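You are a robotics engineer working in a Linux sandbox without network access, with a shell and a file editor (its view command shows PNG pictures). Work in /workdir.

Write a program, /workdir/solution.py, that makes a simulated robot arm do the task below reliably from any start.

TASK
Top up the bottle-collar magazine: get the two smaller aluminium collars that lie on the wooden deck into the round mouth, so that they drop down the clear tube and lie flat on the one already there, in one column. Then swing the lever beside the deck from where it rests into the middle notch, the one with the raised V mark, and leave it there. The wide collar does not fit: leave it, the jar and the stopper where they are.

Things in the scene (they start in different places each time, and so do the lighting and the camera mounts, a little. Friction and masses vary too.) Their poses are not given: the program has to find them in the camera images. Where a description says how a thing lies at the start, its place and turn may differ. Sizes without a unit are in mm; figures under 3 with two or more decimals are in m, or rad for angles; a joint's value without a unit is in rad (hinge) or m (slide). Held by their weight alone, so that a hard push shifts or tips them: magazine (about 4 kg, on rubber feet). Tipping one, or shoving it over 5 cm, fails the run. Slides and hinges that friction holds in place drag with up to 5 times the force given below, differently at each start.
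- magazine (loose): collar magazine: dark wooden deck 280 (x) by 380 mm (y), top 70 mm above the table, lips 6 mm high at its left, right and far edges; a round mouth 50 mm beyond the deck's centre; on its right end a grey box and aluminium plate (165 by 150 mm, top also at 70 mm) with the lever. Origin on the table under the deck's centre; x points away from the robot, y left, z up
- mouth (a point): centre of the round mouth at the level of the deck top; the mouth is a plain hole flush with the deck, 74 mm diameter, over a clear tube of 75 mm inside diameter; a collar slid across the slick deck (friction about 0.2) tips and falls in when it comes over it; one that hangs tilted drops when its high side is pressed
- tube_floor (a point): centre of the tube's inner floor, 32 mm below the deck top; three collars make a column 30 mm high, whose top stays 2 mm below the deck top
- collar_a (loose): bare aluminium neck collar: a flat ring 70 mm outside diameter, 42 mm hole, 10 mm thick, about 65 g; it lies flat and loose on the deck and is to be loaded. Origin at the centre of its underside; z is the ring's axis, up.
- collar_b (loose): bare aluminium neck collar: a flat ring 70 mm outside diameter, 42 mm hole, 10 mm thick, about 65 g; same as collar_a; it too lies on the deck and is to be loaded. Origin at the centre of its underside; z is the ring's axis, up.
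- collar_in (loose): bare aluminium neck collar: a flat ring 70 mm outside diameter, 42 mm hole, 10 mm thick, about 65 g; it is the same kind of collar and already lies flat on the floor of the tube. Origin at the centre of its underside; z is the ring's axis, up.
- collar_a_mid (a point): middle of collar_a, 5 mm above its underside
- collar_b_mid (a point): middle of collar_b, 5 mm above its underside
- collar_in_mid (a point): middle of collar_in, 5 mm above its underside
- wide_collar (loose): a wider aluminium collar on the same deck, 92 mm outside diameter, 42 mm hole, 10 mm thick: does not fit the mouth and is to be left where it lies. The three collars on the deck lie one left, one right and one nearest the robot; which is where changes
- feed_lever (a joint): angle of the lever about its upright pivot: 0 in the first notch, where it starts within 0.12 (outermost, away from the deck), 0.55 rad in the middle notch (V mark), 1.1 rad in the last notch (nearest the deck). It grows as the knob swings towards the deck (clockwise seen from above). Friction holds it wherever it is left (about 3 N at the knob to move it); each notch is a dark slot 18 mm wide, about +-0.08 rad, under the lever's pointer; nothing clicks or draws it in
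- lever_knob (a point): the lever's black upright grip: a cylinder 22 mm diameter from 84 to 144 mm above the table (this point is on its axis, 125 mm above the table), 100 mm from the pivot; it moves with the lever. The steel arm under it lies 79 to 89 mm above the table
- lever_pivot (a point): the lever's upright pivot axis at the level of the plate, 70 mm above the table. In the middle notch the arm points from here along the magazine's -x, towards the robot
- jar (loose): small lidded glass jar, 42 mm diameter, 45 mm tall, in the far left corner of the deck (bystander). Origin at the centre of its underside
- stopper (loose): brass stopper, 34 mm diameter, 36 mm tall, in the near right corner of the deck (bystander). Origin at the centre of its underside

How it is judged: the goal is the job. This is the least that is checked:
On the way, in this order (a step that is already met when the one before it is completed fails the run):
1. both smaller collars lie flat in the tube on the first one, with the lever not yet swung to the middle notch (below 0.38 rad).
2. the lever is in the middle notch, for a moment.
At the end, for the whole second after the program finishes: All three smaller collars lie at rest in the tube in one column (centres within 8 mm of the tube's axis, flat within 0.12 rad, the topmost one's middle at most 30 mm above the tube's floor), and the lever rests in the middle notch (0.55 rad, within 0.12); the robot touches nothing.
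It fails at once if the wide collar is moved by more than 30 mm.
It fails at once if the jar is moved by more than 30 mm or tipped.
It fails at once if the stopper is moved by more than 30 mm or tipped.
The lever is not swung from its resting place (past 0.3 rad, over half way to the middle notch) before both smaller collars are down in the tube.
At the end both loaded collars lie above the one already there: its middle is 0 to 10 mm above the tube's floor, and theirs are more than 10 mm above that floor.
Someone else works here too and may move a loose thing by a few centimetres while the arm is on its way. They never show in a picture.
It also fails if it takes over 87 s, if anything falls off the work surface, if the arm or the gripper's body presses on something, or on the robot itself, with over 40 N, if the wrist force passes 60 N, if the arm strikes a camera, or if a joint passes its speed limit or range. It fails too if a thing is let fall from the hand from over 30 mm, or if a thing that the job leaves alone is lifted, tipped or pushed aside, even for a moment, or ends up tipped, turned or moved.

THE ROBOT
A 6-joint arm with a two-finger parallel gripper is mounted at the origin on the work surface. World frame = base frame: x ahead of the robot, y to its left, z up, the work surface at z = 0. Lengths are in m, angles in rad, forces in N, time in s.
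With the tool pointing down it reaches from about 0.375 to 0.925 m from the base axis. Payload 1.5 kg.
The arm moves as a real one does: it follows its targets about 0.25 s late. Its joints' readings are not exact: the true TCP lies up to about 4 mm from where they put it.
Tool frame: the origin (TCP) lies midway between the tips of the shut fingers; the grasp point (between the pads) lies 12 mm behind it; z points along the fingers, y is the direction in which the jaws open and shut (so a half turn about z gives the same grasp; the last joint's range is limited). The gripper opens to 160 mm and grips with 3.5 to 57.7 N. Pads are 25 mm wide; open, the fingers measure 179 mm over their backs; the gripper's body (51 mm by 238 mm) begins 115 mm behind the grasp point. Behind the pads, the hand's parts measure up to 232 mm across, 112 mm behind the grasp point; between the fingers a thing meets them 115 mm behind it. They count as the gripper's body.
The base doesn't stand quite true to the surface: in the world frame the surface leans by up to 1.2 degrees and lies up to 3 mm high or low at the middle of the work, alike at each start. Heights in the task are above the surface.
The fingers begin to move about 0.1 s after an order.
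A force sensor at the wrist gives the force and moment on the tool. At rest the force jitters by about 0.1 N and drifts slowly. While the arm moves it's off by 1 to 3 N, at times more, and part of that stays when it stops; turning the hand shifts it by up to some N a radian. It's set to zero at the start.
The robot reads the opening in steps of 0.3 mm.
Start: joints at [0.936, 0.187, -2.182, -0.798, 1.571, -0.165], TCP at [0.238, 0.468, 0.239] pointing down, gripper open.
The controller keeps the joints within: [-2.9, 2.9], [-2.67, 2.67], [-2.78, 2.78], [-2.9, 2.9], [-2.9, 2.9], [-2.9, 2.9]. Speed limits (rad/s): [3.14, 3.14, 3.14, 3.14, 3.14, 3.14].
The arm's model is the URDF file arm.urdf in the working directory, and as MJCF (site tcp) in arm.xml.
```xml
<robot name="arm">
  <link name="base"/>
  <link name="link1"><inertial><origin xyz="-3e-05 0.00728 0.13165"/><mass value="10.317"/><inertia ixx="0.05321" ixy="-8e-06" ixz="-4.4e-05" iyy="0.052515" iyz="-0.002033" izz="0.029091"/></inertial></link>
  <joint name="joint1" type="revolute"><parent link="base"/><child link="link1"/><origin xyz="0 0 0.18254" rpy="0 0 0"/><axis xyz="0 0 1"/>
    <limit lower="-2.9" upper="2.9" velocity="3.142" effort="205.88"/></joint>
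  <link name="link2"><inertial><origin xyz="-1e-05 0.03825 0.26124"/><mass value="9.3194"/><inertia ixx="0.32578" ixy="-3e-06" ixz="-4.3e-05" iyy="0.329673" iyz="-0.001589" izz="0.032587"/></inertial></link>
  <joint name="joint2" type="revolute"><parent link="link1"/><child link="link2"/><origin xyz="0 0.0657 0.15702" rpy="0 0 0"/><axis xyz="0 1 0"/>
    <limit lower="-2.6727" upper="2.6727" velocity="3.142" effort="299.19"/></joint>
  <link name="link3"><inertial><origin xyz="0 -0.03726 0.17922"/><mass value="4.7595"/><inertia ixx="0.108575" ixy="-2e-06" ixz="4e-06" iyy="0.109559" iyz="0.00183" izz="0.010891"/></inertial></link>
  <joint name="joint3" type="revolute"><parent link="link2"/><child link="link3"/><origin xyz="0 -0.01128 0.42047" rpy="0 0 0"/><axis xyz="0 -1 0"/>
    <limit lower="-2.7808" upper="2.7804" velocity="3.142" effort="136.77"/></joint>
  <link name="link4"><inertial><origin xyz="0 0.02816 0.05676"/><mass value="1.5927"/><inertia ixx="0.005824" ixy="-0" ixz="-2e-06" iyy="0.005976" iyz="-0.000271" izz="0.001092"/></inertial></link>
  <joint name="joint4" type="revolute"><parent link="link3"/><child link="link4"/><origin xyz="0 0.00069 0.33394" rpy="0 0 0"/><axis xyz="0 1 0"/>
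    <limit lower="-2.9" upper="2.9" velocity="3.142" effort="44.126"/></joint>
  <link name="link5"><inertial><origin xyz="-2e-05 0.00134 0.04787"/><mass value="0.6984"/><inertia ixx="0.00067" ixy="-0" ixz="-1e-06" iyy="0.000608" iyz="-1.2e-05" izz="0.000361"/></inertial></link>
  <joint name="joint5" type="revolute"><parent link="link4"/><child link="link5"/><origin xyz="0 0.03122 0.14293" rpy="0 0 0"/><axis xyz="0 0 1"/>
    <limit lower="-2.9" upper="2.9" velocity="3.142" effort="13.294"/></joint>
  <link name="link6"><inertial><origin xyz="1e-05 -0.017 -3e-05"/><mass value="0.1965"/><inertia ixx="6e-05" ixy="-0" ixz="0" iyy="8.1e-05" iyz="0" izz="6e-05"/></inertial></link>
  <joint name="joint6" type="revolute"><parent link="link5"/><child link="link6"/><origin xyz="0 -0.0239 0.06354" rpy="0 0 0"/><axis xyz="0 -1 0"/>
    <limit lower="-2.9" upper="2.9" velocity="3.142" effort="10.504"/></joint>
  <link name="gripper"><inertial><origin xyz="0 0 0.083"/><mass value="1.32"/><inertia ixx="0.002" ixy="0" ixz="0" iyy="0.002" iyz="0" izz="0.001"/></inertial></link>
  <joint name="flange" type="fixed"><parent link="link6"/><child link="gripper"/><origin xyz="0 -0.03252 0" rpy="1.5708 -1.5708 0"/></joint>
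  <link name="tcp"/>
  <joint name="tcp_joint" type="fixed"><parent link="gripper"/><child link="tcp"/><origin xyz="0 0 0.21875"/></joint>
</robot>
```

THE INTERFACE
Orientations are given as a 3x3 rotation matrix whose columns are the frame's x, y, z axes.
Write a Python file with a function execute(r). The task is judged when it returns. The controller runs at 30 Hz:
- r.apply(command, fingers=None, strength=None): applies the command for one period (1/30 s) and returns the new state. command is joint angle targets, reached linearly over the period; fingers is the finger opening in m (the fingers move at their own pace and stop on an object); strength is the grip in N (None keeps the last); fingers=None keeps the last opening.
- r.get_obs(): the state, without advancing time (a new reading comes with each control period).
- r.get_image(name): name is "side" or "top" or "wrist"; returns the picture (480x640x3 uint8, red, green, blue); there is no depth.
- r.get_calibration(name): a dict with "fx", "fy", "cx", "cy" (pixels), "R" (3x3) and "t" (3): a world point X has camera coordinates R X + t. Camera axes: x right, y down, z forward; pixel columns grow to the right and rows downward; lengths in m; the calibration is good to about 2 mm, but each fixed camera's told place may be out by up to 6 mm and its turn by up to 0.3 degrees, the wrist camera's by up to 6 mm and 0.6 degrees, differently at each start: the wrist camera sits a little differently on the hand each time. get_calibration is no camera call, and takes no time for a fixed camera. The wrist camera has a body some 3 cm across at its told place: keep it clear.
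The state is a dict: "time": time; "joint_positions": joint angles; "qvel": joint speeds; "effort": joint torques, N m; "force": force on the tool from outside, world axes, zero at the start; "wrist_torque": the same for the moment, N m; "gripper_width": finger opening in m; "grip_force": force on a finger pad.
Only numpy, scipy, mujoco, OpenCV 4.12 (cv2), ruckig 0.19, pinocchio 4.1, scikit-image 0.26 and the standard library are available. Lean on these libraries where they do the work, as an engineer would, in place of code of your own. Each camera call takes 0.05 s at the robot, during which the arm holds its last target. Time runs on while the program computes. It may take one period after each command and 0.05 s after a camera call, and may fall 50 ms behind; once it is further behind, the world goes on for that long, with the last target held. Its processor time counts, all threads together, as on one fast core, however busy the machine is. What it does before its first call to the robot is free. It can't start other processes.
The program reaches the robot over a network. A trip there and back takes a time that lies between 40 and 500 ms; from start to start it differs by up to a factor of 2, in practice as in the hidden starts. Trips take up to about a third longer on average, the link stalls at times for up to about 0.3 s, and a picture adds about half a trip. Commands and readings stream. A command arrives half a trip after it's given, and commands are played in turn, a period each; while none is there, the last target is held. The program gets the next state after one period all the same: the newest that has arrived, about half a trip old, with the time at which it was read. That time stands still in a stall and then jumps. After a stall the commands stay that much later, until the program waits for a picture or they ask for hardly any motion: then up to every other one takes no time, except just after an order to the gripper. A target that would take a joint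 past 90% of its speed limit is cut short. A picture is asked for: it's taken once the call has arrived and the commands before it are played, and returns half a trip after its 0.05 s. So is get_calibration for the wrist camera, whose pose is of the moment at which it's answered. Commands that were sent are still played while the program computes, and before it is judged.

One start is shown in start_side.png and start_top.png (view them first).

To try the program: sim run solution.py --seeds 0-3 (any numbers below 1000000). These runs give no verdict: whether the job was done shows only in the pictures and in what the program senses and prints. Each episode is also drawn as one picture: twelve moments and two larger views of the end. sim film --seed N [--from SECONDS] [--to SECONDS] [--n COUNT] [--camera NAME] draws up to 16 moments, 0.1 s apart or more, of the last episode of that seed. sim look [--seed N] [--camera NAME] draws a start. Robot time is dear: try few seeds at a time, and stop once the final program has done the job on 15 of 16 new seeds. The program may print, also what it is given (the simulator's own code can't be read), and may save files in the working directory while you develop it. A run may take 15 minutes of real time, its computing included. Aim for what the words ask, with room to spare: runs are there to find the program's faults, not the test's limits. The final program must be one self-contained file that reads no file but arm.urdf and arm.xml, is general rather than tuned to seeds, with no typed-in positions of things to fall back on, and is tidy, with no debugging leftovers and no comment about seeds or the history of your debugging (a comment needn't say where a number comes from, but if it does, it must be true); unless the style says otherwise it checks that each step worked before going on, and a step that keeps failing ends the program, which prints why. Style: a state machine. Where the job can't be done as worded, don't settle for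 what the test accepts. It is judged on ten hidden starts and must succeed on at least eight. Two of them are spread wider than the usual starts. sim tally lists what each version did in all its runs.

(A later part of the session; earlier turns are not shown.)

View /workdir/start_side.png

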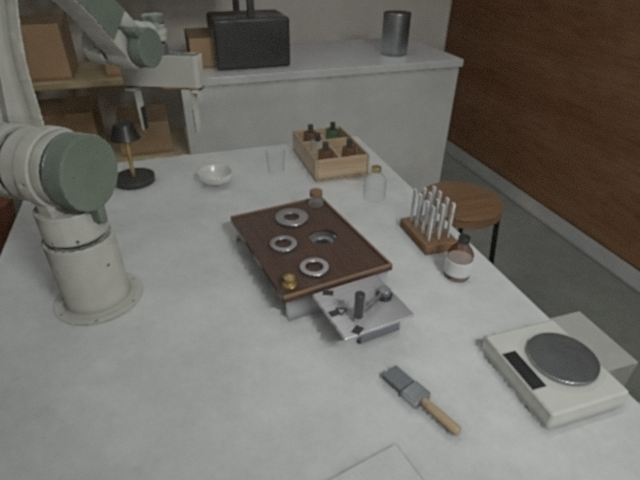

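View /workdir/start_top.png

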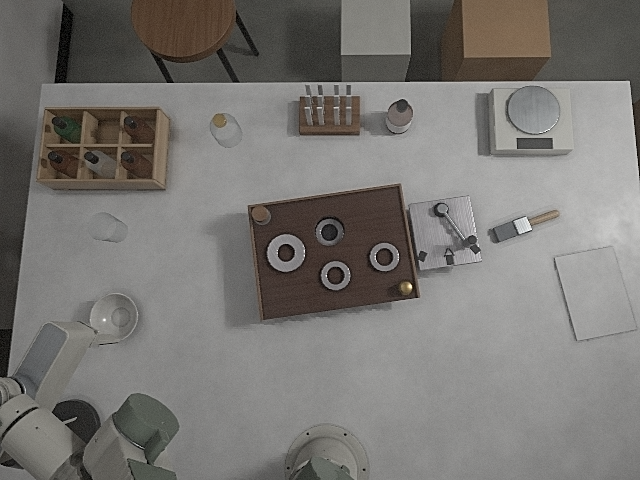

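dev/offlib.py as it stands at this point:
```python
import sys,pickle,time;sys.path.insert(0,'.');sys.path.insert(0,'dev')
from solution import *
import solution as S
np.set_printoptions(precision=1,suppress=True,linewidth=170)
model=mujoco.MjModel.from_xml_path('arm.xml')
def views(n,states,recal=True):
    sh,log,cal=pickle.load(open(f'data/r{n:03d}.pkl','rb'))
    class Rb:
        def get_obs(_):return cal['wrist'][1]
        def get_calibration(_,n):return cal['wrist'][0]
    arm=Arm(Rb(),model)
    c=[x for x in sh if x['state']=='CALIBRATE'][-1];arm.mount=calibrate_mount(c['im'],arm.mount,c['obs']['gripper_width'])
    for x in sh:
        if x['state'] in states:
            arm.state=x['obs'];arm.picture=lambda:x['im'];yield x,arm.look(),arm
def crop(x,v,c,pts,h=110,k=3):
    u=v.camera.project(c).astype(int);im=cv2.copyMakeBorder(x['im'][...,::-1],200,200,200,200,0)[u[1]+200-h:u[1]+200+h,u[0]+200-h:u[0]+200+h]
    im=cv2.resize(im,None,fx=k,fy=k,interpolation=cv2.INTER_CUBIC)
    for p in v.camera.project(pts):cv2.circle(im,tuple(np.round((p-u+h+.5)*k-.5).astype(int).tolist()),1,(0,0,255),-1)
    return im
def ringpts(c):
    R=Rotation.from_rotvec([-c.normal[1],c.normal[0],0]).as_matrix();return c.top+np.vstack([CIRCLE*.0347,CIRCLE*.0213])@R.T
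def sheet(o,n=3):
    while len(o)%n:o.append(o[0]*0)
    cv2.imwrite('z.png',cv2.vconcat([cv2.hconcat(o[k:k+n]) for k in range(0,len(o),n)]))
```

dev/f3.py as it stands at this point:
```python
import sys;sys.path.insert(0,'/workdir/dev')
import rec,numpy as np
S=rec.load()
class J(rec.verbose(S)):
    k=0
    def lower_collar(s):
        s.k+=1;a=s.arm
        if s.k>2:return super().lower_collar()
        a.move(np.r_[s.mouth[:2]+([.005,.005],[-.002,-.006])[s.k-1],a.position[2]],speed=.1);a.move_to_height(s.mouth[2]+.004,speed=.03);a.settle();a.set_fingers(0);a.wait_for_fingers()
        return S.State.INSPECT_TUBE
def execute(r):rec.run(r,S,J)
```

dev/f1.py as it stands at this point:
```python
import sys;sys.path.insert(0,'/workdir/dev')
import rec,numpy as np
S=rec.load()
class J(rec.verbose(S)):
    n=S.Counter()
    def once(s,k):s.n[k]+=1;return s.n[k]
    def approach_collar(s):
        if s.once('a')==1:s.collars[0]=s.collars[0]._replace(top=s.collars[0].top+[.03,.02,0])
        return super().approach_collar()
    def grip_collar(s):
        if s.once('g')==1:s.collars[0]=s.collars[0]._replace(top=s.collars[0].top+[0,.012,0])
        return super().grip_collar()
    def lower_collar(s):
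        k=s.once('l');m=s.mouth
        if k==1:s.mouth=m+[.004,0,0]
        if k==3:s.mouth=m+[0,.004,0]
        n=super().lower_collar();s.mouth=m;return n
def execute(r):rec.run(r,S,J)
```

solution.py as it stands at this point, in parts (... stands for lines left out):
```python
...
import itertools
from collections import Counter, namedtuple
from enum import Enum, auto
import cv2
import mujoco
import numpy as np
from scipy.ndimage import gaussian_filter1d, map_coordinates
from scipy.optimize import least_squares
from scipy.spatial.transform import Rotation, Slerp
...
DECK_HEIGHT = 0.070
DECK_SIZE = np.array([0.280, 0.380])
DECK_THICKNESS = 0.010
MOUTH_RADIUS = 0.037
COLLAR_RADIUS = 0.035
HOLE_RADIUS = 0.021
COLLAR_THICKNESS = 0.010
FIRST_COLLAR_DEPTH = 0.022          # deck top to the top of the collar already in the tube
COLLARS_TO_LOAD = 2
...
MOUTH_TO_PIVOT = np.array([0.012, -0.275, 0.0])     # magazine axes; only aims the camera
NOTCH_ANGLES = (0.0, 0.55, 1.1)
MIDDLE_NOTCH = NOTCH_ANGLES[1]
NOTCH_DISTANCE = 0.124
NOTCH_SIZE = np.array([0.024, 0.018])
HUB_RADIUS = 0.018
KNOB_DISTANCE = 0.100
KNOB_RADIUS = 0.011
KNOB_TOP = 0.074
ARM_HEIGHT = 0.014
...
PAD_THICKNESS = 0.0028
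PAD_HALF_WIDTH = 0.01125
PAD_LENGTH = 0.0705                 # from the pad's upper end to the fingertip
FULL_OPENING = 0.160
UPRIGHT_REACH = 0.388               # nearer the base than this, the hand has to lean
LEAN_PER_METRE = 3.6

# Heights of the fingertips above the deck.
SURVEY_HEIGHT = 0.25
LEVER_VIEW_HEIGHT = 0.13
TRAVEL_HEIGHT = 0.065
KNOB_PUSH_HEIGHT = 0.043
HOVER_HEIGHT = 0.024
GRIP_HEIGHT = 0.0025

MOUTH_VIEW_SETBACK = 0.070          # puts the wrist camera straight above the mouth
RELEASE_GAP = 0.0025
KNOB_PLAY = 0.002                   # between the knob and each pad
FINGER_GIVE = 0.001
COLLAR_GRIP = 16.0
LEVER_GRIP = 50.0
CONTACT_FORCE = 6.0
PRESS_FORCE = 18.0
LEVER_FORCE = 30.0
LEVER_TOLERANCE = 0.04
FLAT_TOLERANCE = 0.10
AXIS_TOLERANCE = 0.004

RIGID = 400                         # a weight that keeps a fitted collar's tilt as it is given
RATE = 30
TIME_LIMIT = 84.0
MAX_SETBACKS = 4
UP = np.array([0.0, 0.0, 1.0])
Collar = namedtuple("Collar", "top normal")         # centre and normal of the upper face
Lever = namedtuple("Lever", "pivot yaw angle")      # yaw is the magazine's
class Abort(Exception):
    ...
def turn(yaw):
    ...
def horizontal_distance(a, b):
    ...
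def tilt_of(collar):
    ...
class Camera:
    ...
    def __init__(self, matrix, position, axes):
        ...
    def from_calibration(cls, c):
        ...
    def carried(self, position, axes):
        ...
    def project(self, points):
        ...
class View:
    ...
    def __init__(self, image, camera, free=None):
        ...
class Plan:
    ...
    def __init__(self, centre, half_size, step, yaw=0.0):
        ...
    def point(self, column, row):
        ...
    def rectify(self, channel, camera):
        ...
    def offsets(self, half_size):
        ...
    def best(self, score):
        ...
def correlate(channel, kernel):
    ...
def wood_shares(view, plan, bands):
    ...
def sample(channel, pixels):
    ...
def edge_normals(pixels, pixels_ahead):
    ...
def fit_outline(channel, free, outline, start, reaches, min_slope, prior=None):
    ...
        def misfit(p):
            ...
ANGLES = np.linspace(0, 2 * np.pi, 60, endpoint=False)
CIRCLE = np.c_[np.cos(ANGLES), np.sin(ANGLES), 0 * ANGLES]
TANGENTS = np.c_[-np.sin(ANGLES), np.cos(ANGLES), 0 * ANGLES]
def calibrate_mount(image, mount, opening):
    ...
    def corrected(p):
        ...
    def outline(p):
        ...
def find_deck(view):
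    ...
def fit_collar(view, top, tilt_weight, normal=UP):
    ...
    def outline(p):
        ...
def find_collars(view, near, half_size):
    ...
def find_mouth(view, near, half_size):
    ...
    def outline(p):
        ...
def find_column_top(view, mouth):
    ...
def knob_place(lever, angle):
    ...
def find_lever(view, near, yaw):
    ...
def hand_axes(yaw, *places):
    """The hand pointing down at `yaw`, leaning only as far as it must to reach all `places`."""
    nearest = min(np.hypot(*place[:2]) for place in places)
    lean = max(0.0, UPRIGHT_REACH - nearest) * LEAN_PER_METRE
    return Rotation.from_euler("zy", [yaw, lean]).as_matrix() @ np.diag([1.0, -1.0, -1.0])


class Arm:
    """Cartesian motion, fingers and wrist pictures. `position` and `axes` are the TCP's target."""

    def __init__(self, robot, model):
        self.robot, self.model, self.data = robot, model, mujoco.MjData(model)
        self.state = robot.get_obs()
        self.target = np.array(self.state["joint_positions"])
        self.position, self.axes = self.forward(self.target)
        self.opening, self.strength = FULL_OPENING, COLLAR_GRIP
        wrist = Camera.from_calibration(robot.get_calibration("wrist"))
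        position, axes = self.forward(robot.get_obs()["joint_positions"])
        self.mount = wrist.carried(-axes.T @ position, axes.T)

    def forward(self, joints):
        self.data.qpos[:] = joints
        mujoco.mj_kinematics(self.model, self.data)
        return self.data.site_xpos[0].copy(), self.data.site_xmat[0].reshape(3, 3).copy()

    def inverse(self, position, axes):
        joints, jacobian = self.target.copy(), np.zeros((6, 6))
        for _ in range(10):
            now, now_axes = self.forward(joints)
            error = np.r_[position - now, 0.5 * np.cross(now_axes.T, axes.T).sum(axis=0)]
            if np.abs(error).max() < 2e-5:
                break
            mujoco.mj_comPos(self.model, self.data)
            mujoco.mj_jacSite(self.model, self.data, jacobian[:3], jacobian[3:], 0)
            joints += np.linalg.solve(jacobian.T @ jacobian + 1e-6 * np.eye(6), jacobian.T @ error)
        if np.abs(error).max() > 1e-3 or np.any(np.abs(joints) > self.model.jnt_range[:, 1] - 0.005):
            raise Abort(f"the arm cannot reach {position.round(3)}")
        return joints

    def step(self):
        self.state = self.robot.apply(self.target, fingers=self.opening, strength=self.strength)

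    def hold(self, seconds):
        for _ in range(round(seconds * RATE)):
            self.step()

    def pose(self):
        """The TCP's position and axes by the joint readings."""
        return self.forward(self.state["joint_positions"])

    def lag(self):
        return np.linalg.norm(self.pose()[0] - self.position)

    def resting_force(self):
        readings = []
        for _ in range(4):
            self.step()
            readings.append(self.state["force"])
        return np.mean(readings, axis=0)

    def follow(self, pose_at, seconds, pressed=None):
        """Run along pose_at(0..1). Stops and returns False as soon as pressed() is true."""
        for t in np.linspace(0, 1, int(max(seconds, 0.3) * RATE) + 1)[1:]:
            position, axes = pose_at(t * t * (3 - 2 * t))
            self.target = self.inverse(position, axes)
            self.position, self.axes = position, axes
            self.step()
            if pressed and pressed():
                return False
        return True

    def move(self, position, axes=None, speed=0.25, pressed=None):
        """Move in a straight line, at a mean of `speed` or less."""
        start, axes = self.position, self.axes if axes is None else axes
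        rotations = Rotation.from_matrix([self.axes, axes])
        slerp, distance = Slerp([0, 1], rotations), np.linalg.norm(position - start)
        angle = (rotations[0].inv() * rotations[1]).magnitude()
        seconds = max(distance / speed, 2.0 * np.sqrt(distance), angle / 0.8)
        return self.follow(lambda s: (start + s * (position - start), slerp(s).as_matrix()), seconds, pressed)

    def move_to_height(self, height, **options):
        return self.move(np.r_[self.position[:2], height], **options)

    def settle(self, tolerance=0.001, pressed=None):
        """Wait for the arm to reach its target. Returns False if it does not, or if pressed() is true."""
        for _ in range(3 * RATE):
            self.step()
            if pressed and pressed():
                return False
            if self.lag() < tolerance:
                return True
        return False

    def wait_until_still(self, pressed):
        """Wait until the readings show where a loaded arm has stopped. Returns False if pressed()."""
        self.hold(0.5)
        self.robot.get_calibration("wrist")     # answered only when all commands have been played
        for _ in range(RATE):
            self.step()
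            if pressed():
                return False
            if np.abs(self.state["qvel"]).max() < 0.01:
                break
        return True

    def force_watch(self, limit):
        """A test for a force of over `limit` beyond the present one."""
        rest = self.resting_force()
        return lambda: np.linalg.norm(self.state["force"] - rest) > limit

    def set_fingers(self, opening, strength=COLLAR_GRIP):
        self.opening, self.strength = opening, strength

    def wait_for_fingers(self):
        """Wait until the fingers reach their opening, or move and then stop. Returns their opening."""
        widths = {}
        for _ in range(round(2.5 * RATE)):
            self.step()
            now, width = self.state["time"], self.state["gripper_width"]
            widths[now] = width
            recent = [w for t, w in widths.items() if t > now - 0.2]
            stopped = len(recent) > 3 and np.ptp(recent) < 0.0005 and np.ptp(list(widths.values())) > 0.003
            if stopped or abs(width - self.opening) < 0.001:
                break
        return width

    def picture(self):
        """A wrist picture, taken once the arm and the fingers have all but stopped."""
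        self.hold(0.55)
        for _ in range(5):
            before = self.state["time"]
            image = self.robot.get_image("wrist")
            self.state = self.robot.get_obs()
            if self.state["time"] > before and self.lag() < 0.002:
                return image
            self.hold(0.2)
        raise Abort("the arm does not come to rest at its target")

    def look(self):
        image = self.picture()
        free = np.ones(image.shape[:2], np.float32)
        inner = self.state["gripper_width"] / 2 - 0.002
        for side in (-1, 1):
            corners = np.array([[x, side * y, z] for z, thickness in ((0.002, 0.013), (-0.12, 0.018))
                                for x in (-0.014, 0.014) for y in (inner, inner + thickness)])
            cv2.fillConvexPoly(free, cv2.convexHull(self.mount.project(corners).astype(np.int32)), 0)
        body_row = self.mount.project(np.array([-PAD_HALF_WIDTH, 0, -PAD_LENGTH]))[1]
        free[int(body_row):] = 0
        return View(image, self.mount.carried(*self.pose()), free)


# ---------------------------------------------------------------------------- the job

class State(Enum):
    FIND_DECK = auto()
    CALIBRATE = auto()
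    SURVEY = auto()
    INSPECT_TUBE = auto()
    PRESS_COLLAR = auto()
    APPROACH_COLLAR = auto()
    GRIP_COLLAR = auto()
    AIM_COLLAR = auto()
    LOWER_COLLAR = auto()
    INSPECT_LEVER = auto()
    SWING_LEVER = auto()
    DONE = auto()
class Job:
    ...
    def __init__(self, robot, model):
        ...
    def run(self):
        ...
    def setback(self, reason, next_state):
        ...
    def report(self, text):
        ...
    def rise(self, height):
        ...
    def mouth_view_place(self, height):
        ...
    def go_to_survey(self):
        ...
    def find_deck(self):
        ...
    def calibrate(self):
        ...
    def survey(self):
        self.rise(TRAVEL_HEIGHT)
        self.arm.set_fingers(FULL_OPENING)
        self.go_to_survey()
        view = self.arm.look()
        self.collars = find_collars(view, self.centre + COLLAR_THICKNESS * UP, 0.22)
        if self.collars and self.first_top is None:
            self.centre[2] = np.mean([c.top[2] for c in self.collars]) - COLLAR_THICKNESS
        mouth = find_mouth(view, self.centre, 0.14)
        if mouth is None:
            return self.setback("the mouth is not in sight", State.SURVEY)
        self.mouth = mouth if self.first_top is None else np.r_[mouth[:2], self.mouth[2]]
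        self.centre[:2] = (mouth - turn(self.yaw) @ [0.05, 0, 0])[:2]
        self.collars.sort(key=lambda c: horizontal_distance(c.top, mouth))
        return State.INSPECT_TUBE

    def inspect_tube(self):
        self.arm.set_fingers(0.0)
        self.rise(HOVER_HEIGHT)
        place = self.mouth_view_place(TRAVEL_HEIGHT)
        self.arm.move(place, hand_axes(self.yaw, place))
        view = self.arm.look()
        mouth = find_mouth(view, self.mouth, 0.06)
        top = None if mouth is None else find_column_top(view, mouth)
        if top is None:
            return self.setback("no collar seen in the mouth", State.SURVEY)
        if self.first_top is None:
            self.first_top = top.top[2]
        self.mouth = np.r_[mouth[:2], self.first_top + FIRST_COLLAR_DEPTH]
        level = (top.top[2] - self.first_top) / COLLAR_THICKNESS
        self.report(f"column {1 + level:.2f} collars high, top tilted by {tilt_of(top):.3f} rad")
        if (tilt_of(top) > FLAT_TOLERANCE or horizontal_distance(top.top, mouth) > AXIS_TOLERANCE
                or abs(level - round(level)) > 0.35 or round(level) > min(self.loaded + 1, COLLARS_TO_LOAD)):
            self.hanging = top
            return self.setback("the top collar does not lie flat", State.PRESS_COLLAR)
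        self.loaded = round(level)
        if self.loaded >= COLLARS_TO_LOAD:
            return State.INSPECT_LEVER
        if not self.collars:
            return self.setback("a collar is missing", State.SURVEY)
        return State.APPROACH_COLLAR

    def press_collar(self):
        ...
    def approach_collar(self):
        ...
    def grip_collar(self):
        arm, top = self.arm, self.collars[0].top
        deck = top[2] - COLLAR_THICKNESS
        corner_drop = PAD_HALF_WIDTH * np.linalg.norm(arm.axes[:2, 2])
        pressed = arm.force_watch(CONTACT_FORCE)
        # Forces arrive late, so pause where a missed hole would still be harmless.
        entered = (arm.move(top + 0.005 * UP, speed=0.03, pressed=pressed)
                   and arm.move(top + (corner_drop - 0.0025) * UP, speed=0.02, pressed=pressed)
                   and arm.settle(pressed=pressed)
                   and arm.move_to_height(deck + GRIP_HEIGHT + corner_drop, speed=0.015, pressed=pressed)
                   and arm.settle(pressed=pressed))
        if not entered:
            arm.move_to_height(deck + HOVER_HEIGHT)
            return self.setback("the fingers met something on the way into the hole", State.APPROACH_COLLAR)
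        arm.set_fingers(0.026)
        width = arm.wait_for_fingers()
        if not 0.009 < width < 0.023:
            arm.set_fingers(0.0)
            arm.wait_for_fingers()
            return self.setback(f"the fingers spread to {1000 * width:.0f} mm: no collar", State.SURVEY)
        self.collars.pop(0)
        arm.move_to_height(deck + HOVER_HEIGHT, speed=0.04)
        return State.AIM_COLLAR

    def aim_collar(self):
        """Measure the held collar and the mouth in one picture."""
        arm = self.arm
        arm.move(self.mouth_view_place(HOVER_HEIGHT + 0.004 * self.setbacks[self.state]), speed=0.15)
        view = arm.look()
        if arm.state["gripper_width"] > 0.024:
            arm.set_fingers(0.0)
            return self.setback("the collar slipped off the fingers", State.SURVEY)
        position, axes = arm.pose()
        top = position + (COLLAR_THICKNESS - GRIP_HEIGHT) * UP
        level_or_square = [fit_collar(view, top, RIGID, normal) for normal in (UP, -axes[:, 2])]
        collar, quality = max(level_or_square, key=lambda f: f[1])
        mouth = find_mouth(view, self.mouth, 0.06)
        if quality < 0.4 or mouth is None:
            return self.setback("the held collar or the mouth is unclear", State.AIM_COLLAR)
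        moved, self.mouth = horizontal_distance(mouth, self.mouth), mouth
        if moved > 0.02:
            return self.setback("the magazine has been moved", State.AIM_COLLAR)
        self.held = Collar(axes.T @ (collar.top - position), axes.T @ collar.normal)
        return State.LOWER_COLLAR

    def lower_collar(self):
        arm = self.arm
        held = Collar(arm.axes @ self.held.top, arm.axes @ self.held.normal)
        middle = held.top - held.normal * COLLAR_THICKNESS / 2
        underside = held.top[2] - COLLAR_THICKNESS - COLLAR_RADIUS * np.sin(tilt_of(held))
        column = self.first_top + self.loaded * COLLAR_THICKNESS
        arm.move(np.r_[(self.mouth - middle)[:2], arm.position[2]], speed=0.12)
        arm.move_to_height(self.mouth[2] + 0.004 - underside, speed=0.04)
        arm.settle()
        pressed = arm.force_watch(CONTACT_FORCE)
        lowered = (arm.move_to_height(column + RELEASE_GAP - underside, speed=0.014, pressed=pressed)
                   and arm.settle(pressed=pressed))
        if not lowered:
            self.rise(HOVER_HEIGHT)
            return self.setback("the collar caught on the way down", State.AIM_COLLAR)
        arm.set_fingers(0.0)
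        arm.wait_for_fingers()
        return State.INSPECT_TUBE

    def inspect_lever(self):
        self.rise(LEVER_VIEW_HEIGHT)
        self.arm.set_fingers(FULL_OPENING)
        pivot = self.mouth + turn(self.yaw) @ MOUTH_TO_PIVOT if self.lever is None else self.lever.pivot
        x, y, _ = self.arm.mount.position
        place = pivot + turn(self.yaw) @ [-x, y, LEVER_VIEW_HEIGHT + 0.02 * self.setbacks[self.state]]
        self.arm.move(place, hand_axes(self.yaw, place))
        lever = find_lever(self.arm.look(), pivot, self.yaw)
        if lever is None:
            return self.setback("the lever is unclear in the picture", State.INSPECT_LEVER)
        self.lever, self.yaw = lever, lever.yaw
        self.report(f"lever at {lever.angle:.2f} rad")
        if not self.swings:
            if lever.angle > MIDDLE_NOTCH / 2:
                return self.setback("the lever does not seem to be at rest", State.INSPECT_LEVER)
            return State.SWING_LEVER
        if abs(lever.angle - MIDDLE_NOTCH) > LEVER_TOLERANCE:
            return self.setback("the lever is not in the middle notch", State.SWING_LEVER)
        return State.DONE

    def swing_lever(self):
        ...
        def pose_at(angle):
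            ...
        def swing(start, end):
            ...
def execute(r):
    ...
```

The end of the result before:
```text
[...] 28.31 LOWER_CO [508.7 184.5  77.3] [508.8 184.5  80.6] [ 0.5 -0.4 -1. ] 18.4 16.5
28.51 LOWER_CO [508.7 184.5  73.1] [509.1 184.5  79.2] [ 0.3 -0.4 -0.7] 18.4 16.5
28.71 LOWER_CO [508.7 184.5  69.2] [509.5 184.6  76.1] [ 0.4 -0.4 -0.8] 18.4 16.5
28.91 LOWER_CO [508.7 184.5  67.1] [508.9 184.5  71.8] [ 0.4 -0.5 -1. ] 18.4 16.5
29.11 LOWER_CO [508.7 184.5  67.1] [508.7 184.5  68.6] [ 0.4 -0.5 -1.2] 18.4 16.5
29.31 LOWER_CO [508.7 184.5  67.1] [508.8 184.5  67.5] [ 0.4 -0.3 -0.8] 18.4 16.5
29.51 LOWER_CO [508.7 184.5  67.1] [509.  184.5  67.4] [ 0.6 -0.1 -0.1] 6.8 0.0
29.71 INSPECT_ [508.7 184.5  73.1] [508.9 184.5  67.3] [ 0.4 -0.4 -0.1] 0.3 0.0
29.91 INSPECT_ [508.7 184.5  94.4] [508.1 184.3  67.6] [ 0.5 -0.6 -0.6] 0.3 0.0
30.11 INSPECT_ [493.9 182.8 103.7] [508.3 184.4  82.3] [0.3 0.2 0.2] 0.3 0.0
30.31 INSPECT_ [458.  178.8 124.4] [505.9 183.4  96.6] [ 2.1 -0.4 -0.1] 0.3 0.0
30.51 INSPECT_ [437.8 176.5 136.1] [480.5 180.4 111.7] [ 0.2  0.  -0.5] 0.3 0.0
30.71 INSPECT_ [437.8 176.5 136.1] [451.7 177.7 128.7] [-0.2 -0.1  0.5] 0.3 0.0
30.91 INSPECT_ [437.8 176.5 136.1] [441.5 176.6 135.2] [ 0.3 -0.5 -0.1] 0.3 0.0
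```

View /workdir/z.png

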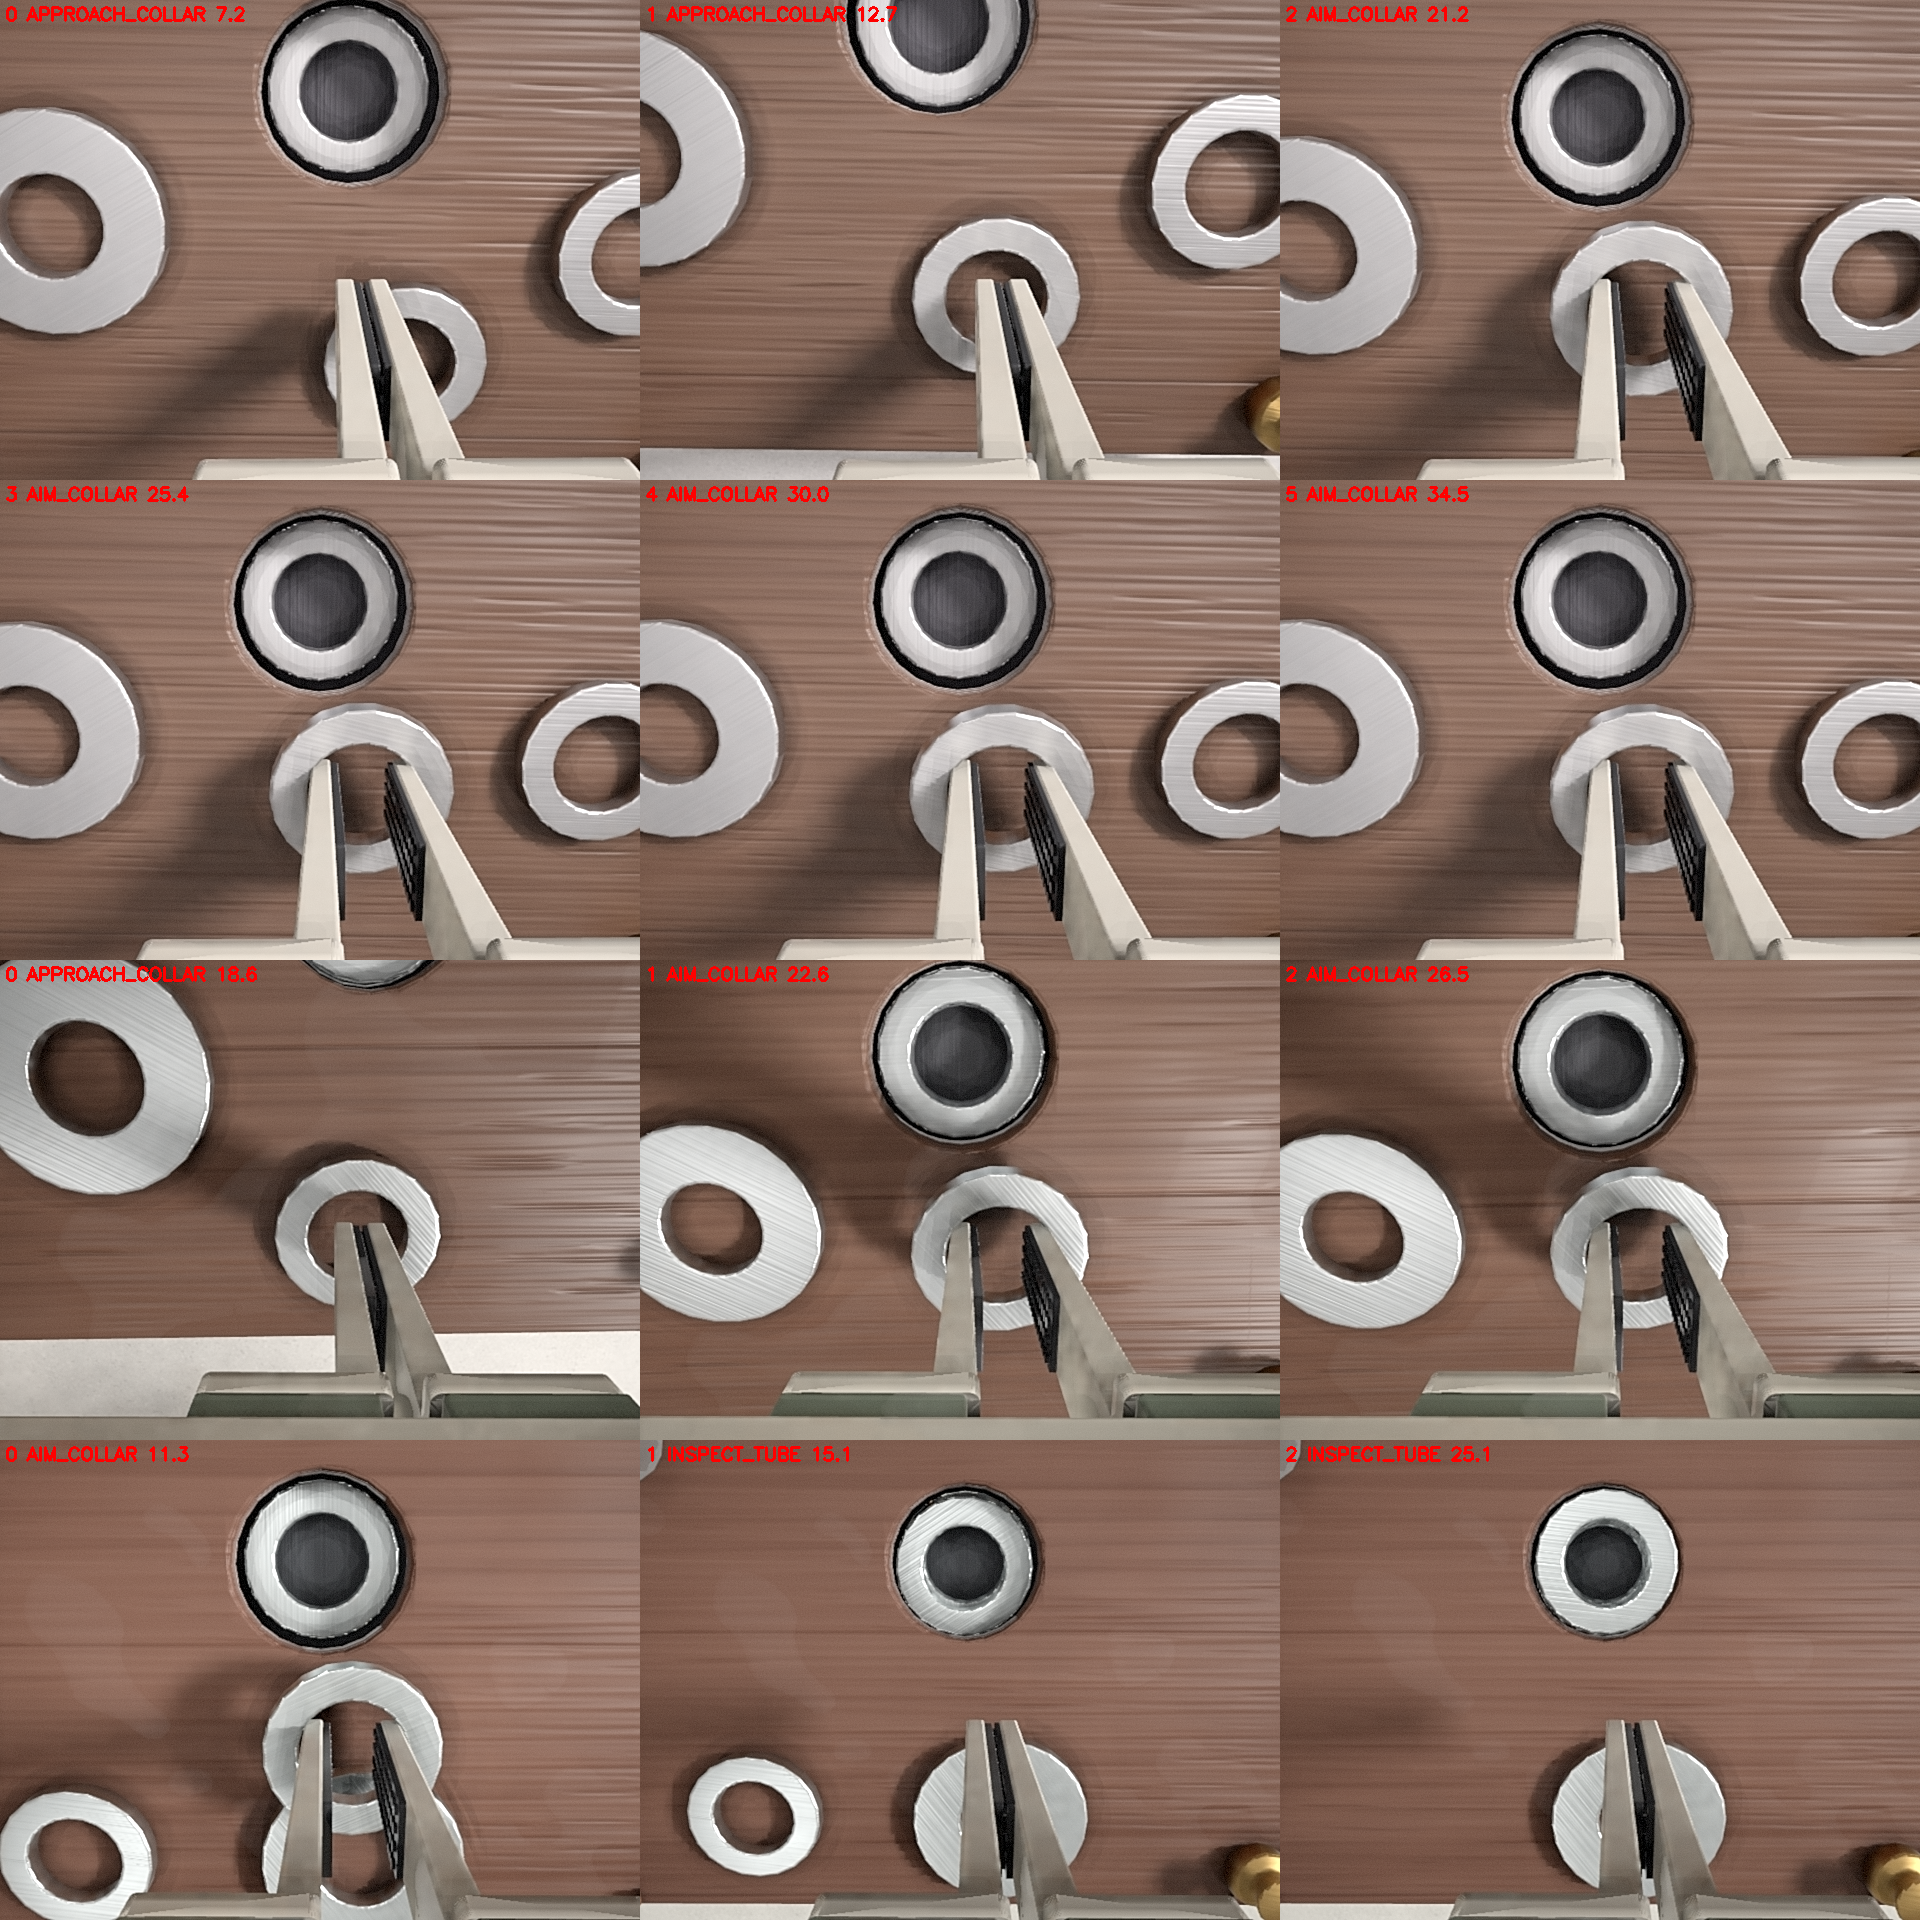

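```bash
cd /workdir; python - <<'E'
s=open('solution.py').read()
def rep(a,b):
    global s
    assert s.count(a)==1,a
    s=s.replace(a,b)
rep('''        if not lowered:
            self.rise(HOVER_HEIGHT)
            return self.setback("the collar caught on the way down", State.AIM_COLLAR)
        arm.set_fingers(0.0)
        arm.wait_for_fingers()
        return State.INSPECT_TUBE
''','''        if not lowered:
            # Let go at the level of the deck, from where a collar on the rim tips in by itself.
            arm.move_to_height(self.mouth[2] - underside)
            arm.settle(0.003)
        arm.set_fingers(0.0)
        arm.wait_for_fingers()
        return State.INSPECT_TUBE if lowered else self.setback("the collar caught", State.INSPECT_TUBE)
''')
rep('''        mouth = find_mouth(view, self.mouth, 0.06)
        if quality < 0.4 or mouth is None:
            return self.setback("the held collar or the mouth is unclear", State.AIM_COLLAR)
''','''        if quality < 0.4:
            return self.setback("the held collar is unclear", State.AIM_COLLAR)
        mouth = find_mouth(view, self.mouth, 0.06)
        if mouth is None:
            arm.move(self.mouth_view_place(LEVER_VIEW_HEIGHT), speed=0.12)
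            mouth = find_mouth(arm.look(), self.mouth, 0.08)
            self.mouth = self.mouth if mouth is None else mouth
            return self.setback("the mouth is not where it was", State.AIM_COLLAR)
''')
rep("if moved > 0.02:","if moved > 0.01:")
s=s.replace("LEVER_VIEW_HEIGHT","WIDE_VIEW_HEIGHT")
rep('''        if self.first_top is None:
            self.first_top = top.top[2]
''','''        if self.first_top is None:
            if abs(top.top[2] + FIRST_COLLAR_DEPTH - self.mouth[2]) > 0.012:
                return self.setback("the first collar is not on the tube's floor", State.SURVEY)
            self.first_top = top.top[2]
''')
rep("FLAT_TOLERANCE = 0.10","FLAT_TOLERANCE = 0.08")
open('solution.py','w').write(s)
E
cat > dev/margins.py <<'E'
from offlib import *
L=[];_m=cv2.minMaxLoc
class C:
    def __getattr__(s,k):return getattr(cv2,k)
    def minMaxLoc(s,a):r=_m(a);L.append(r[1]);return r
S.cv2=C();Q=[];_f=S.fit_outline
def fo(*a,**k):r=_f(*a,**k);Q.append(r[1]);return r
S.fit_outline=fo
G=[];_g=S.gaussian_filter1d
def g(*a,**k):r=_g(*a,**k);G.append(r);return r
S.gaussian_filter1d=g
def T(f,*a):L.clear();Q.clear();r=f(*a);return r
f2=lambda a:' '.join('%.2f'%x for x in a)
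for n in map(int,sys.argv[1:]):
    sh,log,cal=pickle.load(open(f'data/r{n:03d}.pkl','rb'))
    tv=View(sh[0]['im'],Camera.from_calibration(cal['top'][0]));d=T(find_deck,tv);out=f'{n} deck {max(L):.2f}'
    # runner-up with the deck blanked
    u=tv.camera.project(d[0]).astype(int);cv2.circle(tv.wood,tuple(u.tolist()),105,0,-1);T(find_deck,tv);out+=f'/{max(L):.2f}'
    Q.clear();first=True
    for x,v,arm in views(n,['SURVEY','INSPECT_TUBE','APPROACH_COLLAR','AIM_COLLAR','INSPECT_LEVER']):
        if first:out+=f' cal {Q[0]:.2f}';first=False
        st=x['state']
        if st=='SURVEY':T(find_collars,v,x['centre']+.01*UP,.22);out+=f' | S {f2(L)} q {f2(Q)}';T(find_mouth,v,x['centre'],.14);out+=f' m {f2(L)}'
        elif st=='APPROACH_COLLAR':T(find_collars,v,arm.pose()[0]-.01*UP,.06);out+=f' | A {f2(L[:1])} q {f2(Q[:1])}'
        elif st in('INSPECT_TUBE','AIM_COLLAR'):T(find_mouth,v,x['mouth'],.06);out+=f' | M {f2(L)} q {f2(Q)}'
        else:
            l=T(find_lever,v,x['mouth']+turn(x['yaw'])@MOUTH_TO_PIVOT,x['yaw']);s=G[-1]**2@np.hanning(49);k=s.argmax();out+=f' | L {max(L):.2f} x{s.max()/s[abs(np.arange(len(s))-k)>60].max():.1f}'
    print(out)
E
python dev/margins.py 1 2 3 4 5 6 7 9 11
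sed -i 's/(\[.005,.005\],\[-.002,-.006\])/([.0075,.0075],[-.003,-.0095])/' dev/f3.py
sed -i 's/if k==3:s.mouth/if k==2:s.mouth/;s/==1:s.collars/==0:s.collars/' dev/f1.py
sim run dev/f1.py --seeds 6; sim run dev/f3.py --seeds 9
```

```text
1 deck 0.82/0.47 cal 1.00 | S 1.00 1.00 0.20 q 1.00 1.00 m 0.95 | M 0.96 q 0.45 0.92 | A 0.70 q 0.99 | M 0.91 q 0.50 0.97 | M 0.96 q 0.57 0.93 | A 0.85 q 0.98 | M 0.93 q 0.48 0.95 | M 0.99 q 0.75 0.98 | L 0.63 x110.3
2 deck 0.80/0.52 cal 1.00 | S 0.94 0.90 0.20 q 1.00 1.00 m 0.91 | M 0.94 q 1.00 1.00 | A 0.86 q 0.94 | M 0.90 q 1.00 1.00 | M 0.97 q 1.00 1.00 | A 0.87 q 0.95 | M 0.93 q 1.00 1.00 | M 0.98 q 1.00 0.72 | L 0.45 x9.8 | L 0.44 x5.6
3 deck 0.81/0.50 cal 1.00 | S 1.00 1.00 0.21 q 1.00 1.00 m 0.94 | M 0.96 q 0.55 0.90 | A 0.99 q 0.99 | M 0.93 q 0.58 0.90 | M 0.96 q 0.67 0.93 | A 0.81 q 0.99 | M 0.92 q 0.48 0.83 | M 0.99 q 0.68 0.62 | L 0.65 x82.0 | L 0.66 x13.2 | L 0.67 x12.0
4 deck 0.82/0.50 cal 1.00 | S 1.00 0.99 0.21 q 1.00 1.00 m 0.96 | M 0.98 q 1.00 0.95 | A 0.98 q 0.99 | M 0.95 q 0.98 0.97 | M 0.98 q 1.00 1.00 | A 0.90 q 0.98 | M 0.96 q 0.93 1.00 | M 1.00 q 1.00 0.68 | L 0.55 x57.0 | L 0.58 x110.2 | L 0.60 x104.7 | L 0.61 x84.4
5 deck 0.82/0.49 cal 1.00 | S 1.00 1.00 0.23 q 1.00 1.00 m 0.95 | M 0.97 q 1.00 1.00 | A 0.99 q 0.98 | M 0.95 q 1.00 1.00 | M 0.98 q 0.93 1.00 | A 0.71 q 0.96 | M 0.95 q 0.98 1.00 | M 1.00 q 1.00 0.97 | L 0.54 x57.0 | L 0.59 x71.9
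6 deck 0.80/0.48 cal 1.00 | S 1.00 0.99 0.20 q 1.00 1.00 m 0.96 | M 0.96 q 0.62 1.00 | A 0.99 q 0.95 | M 0.90 q 0.48 0.93 | M 0.95 q 0.67 1.00 | A 0.93 q 0.95 | M 0.92 q 0.50 0.98 | M 0.99 q 0.87 0.82 | L 0.65 x9.7 | L 0.62 x69.5
7 deck 0.82/0.52 cal 1.00 | S 1.00 1.00 0.28 q 1.00 1.00 m 0.89 | M 0.93 q 0.93 1.00 | M 0.93 q 0.93 1.00 | A 0.79 q 0.39 | M 0.89 q 1.00 1.00 | M 0.91 q 0.58 1.00 | A 0.89 q 0.98 | M 0.89 q 0.55 1.00 | M 0.97 q 0.95 1.00 | L 0.56 x109.7 | L 0.54 x52.1
9 deck 0.82/0.54 cal 1.00 | S 1.00 1.00 0.24 q 1.00 1.00 m 0.92 | M 0.95 q 1.00 1.00 | A 0.19 q  | S 1.00 1.00 0.21 q 1.00 1.00 m 0.93 | M 0.94 q 1.00 1.00 | A 0.98 q 0.99 | A 1.00 q 0.96 | A 0.98 q 0.94 | M 0.95 q 1.00 1.00 | M 0.92 q 0.98 1.00 | M 0.94 q 1.00 1.00 | M 0.94 q 1.00 0.98
11 deck 0.80/0.47 cal 1.00 | S 1.00 1.00 0.21 q 1.00 0.99 m 0.97 | M 0.98 q 0.63 0.98 | A 0.96 q 0.96 | M 0.94 q 0.58 1.00 | M 0.98 q 0.70 0.95 | A 0.75 q 0.96 | M 0.95 q 0.55 0.87 | M 0.99 q 0.60 0.73 | L 0.67 x93.5 | L 0.70 x84.2
seed 6: ran (46.88 s, 0.55 s of it while the program computed)
  peaks (forces smoothed over 0.04 s; joint_speed as a share of its limit): {'wrist_N': 19.59, 'joint_speed': 0.34}
  printed:
      5.6 s INSPECT_TUBE: column 1.00 collars high, top tilted by 0.001 rad
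     10.0 s GRIP_COLLAR: top [543.3  73.5  80.6] width 18.4 grip 14.0
     11.2 s AIM_COLLAR: held [ 0.   0.1 -7.8] n [-0.5  0.4] mouth [656.7  93.4  70.7] d [0.6 0.1]
     14.7 s LOWER_COLLAR: the collar caught
     16.4 s INSPECT_TUBE: column 1.90 collars high, top tilted by 0.003 rad
     21.1 s GRIP_COLLAR: top [588.1 -22.3  80.2] width 17.3 grip 13.3
     22.6 s AIM_COLLAR: held [-0.2  0.5 -7.3] n [-0.1  0.1] mouth [656.3  94.   70.7] d [0.1 0.5]
     25.9 s LOWER_COLLAR: the collar caught
     27.6 s INSPECT_TUBE: column 3.71 collars high, top tilted by 0.196 rad
     27.6 s INSPECT_TUBE: the top collar does not lie flat
     33.6 s INSPECT_TUBE: column 3.02 collars high, top tilted by 0.002 rad
     36.3 s INSPECT_LEVER: lever at 0.10 rad
     45.3 s INSPECT_LEVER: lever at 0.57 rad
     45.3 s DONE: SUCCESS
    mount [  77.8  -12.7 -200.3] [-1.2 -3.2  2.7] [-2.7  5.3 -0.5]
    saved 12
seed 6 drawn, picture: /workdir/pics/film_14_6.png
1 run
seed 9: ran (39.7 s, 0.47 s of it while the program computed)
  peaks (forces smoothed over 0.04 s; joint_speed as a share of its limit): {'wrist_N': 2.98, 'joint_speed': 0.36}
  printed:
      5.5 s INSPECT_TUBE: column 1.00 collars high, top tilted by 0.001 rad
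     10.4 s GRIP_COLLAR: top [557.8 -41.1  79.2] width 17.3 grip 13.0
     11.9 s AIM_COLLAR: held [ 0.1  0.4 -8.5] n [0.2 0.1] mouth [561.8  76.1  70.4] d [0.  0.4]
     15.9 s INSPECT_TUBE: column 3.28 collars high, top tilted by 0.477 rad
     15.9 s INSPECT_TUBE: the top collar does not lie flat
     22.2 s INSPECT_TUBE: column 1.91 collars high, top tilted by 0.002 rad
     26.7 s GRIP_COLLAR: top [444.4  48.1  80.2] width 17.0 grip 13.8
     28.0 s AIM_COLLAR: held [ 0.5  0.  -8.5] n [-0.4 -0.1] mouth [562.5  75.7  70.4] d [0.7 0.3]
     31.7 s INSPECT_TUBE: no collar seen in the mouth
     35.0 s INSPECT_TUBE: no collar seen in the mouth
     38.2 s INSPECT_TUBE: column 3.46 collars high, top tilted by 0.002 rad
     38.2 s INSPECT_TUBE: the top collar does not lie flat
     38.2 s INSPECT_TUBE: ABORT it keeps failing: the top collar does not lie flat
    mount [  77.9  -12.7 -200.3] [-0.2 -3.   0.5] [ 2.6 -5.9  0.1]
    saved 13
seed 9 drawn, picture: /workdir/pics/film_15_9.png
1 run
```

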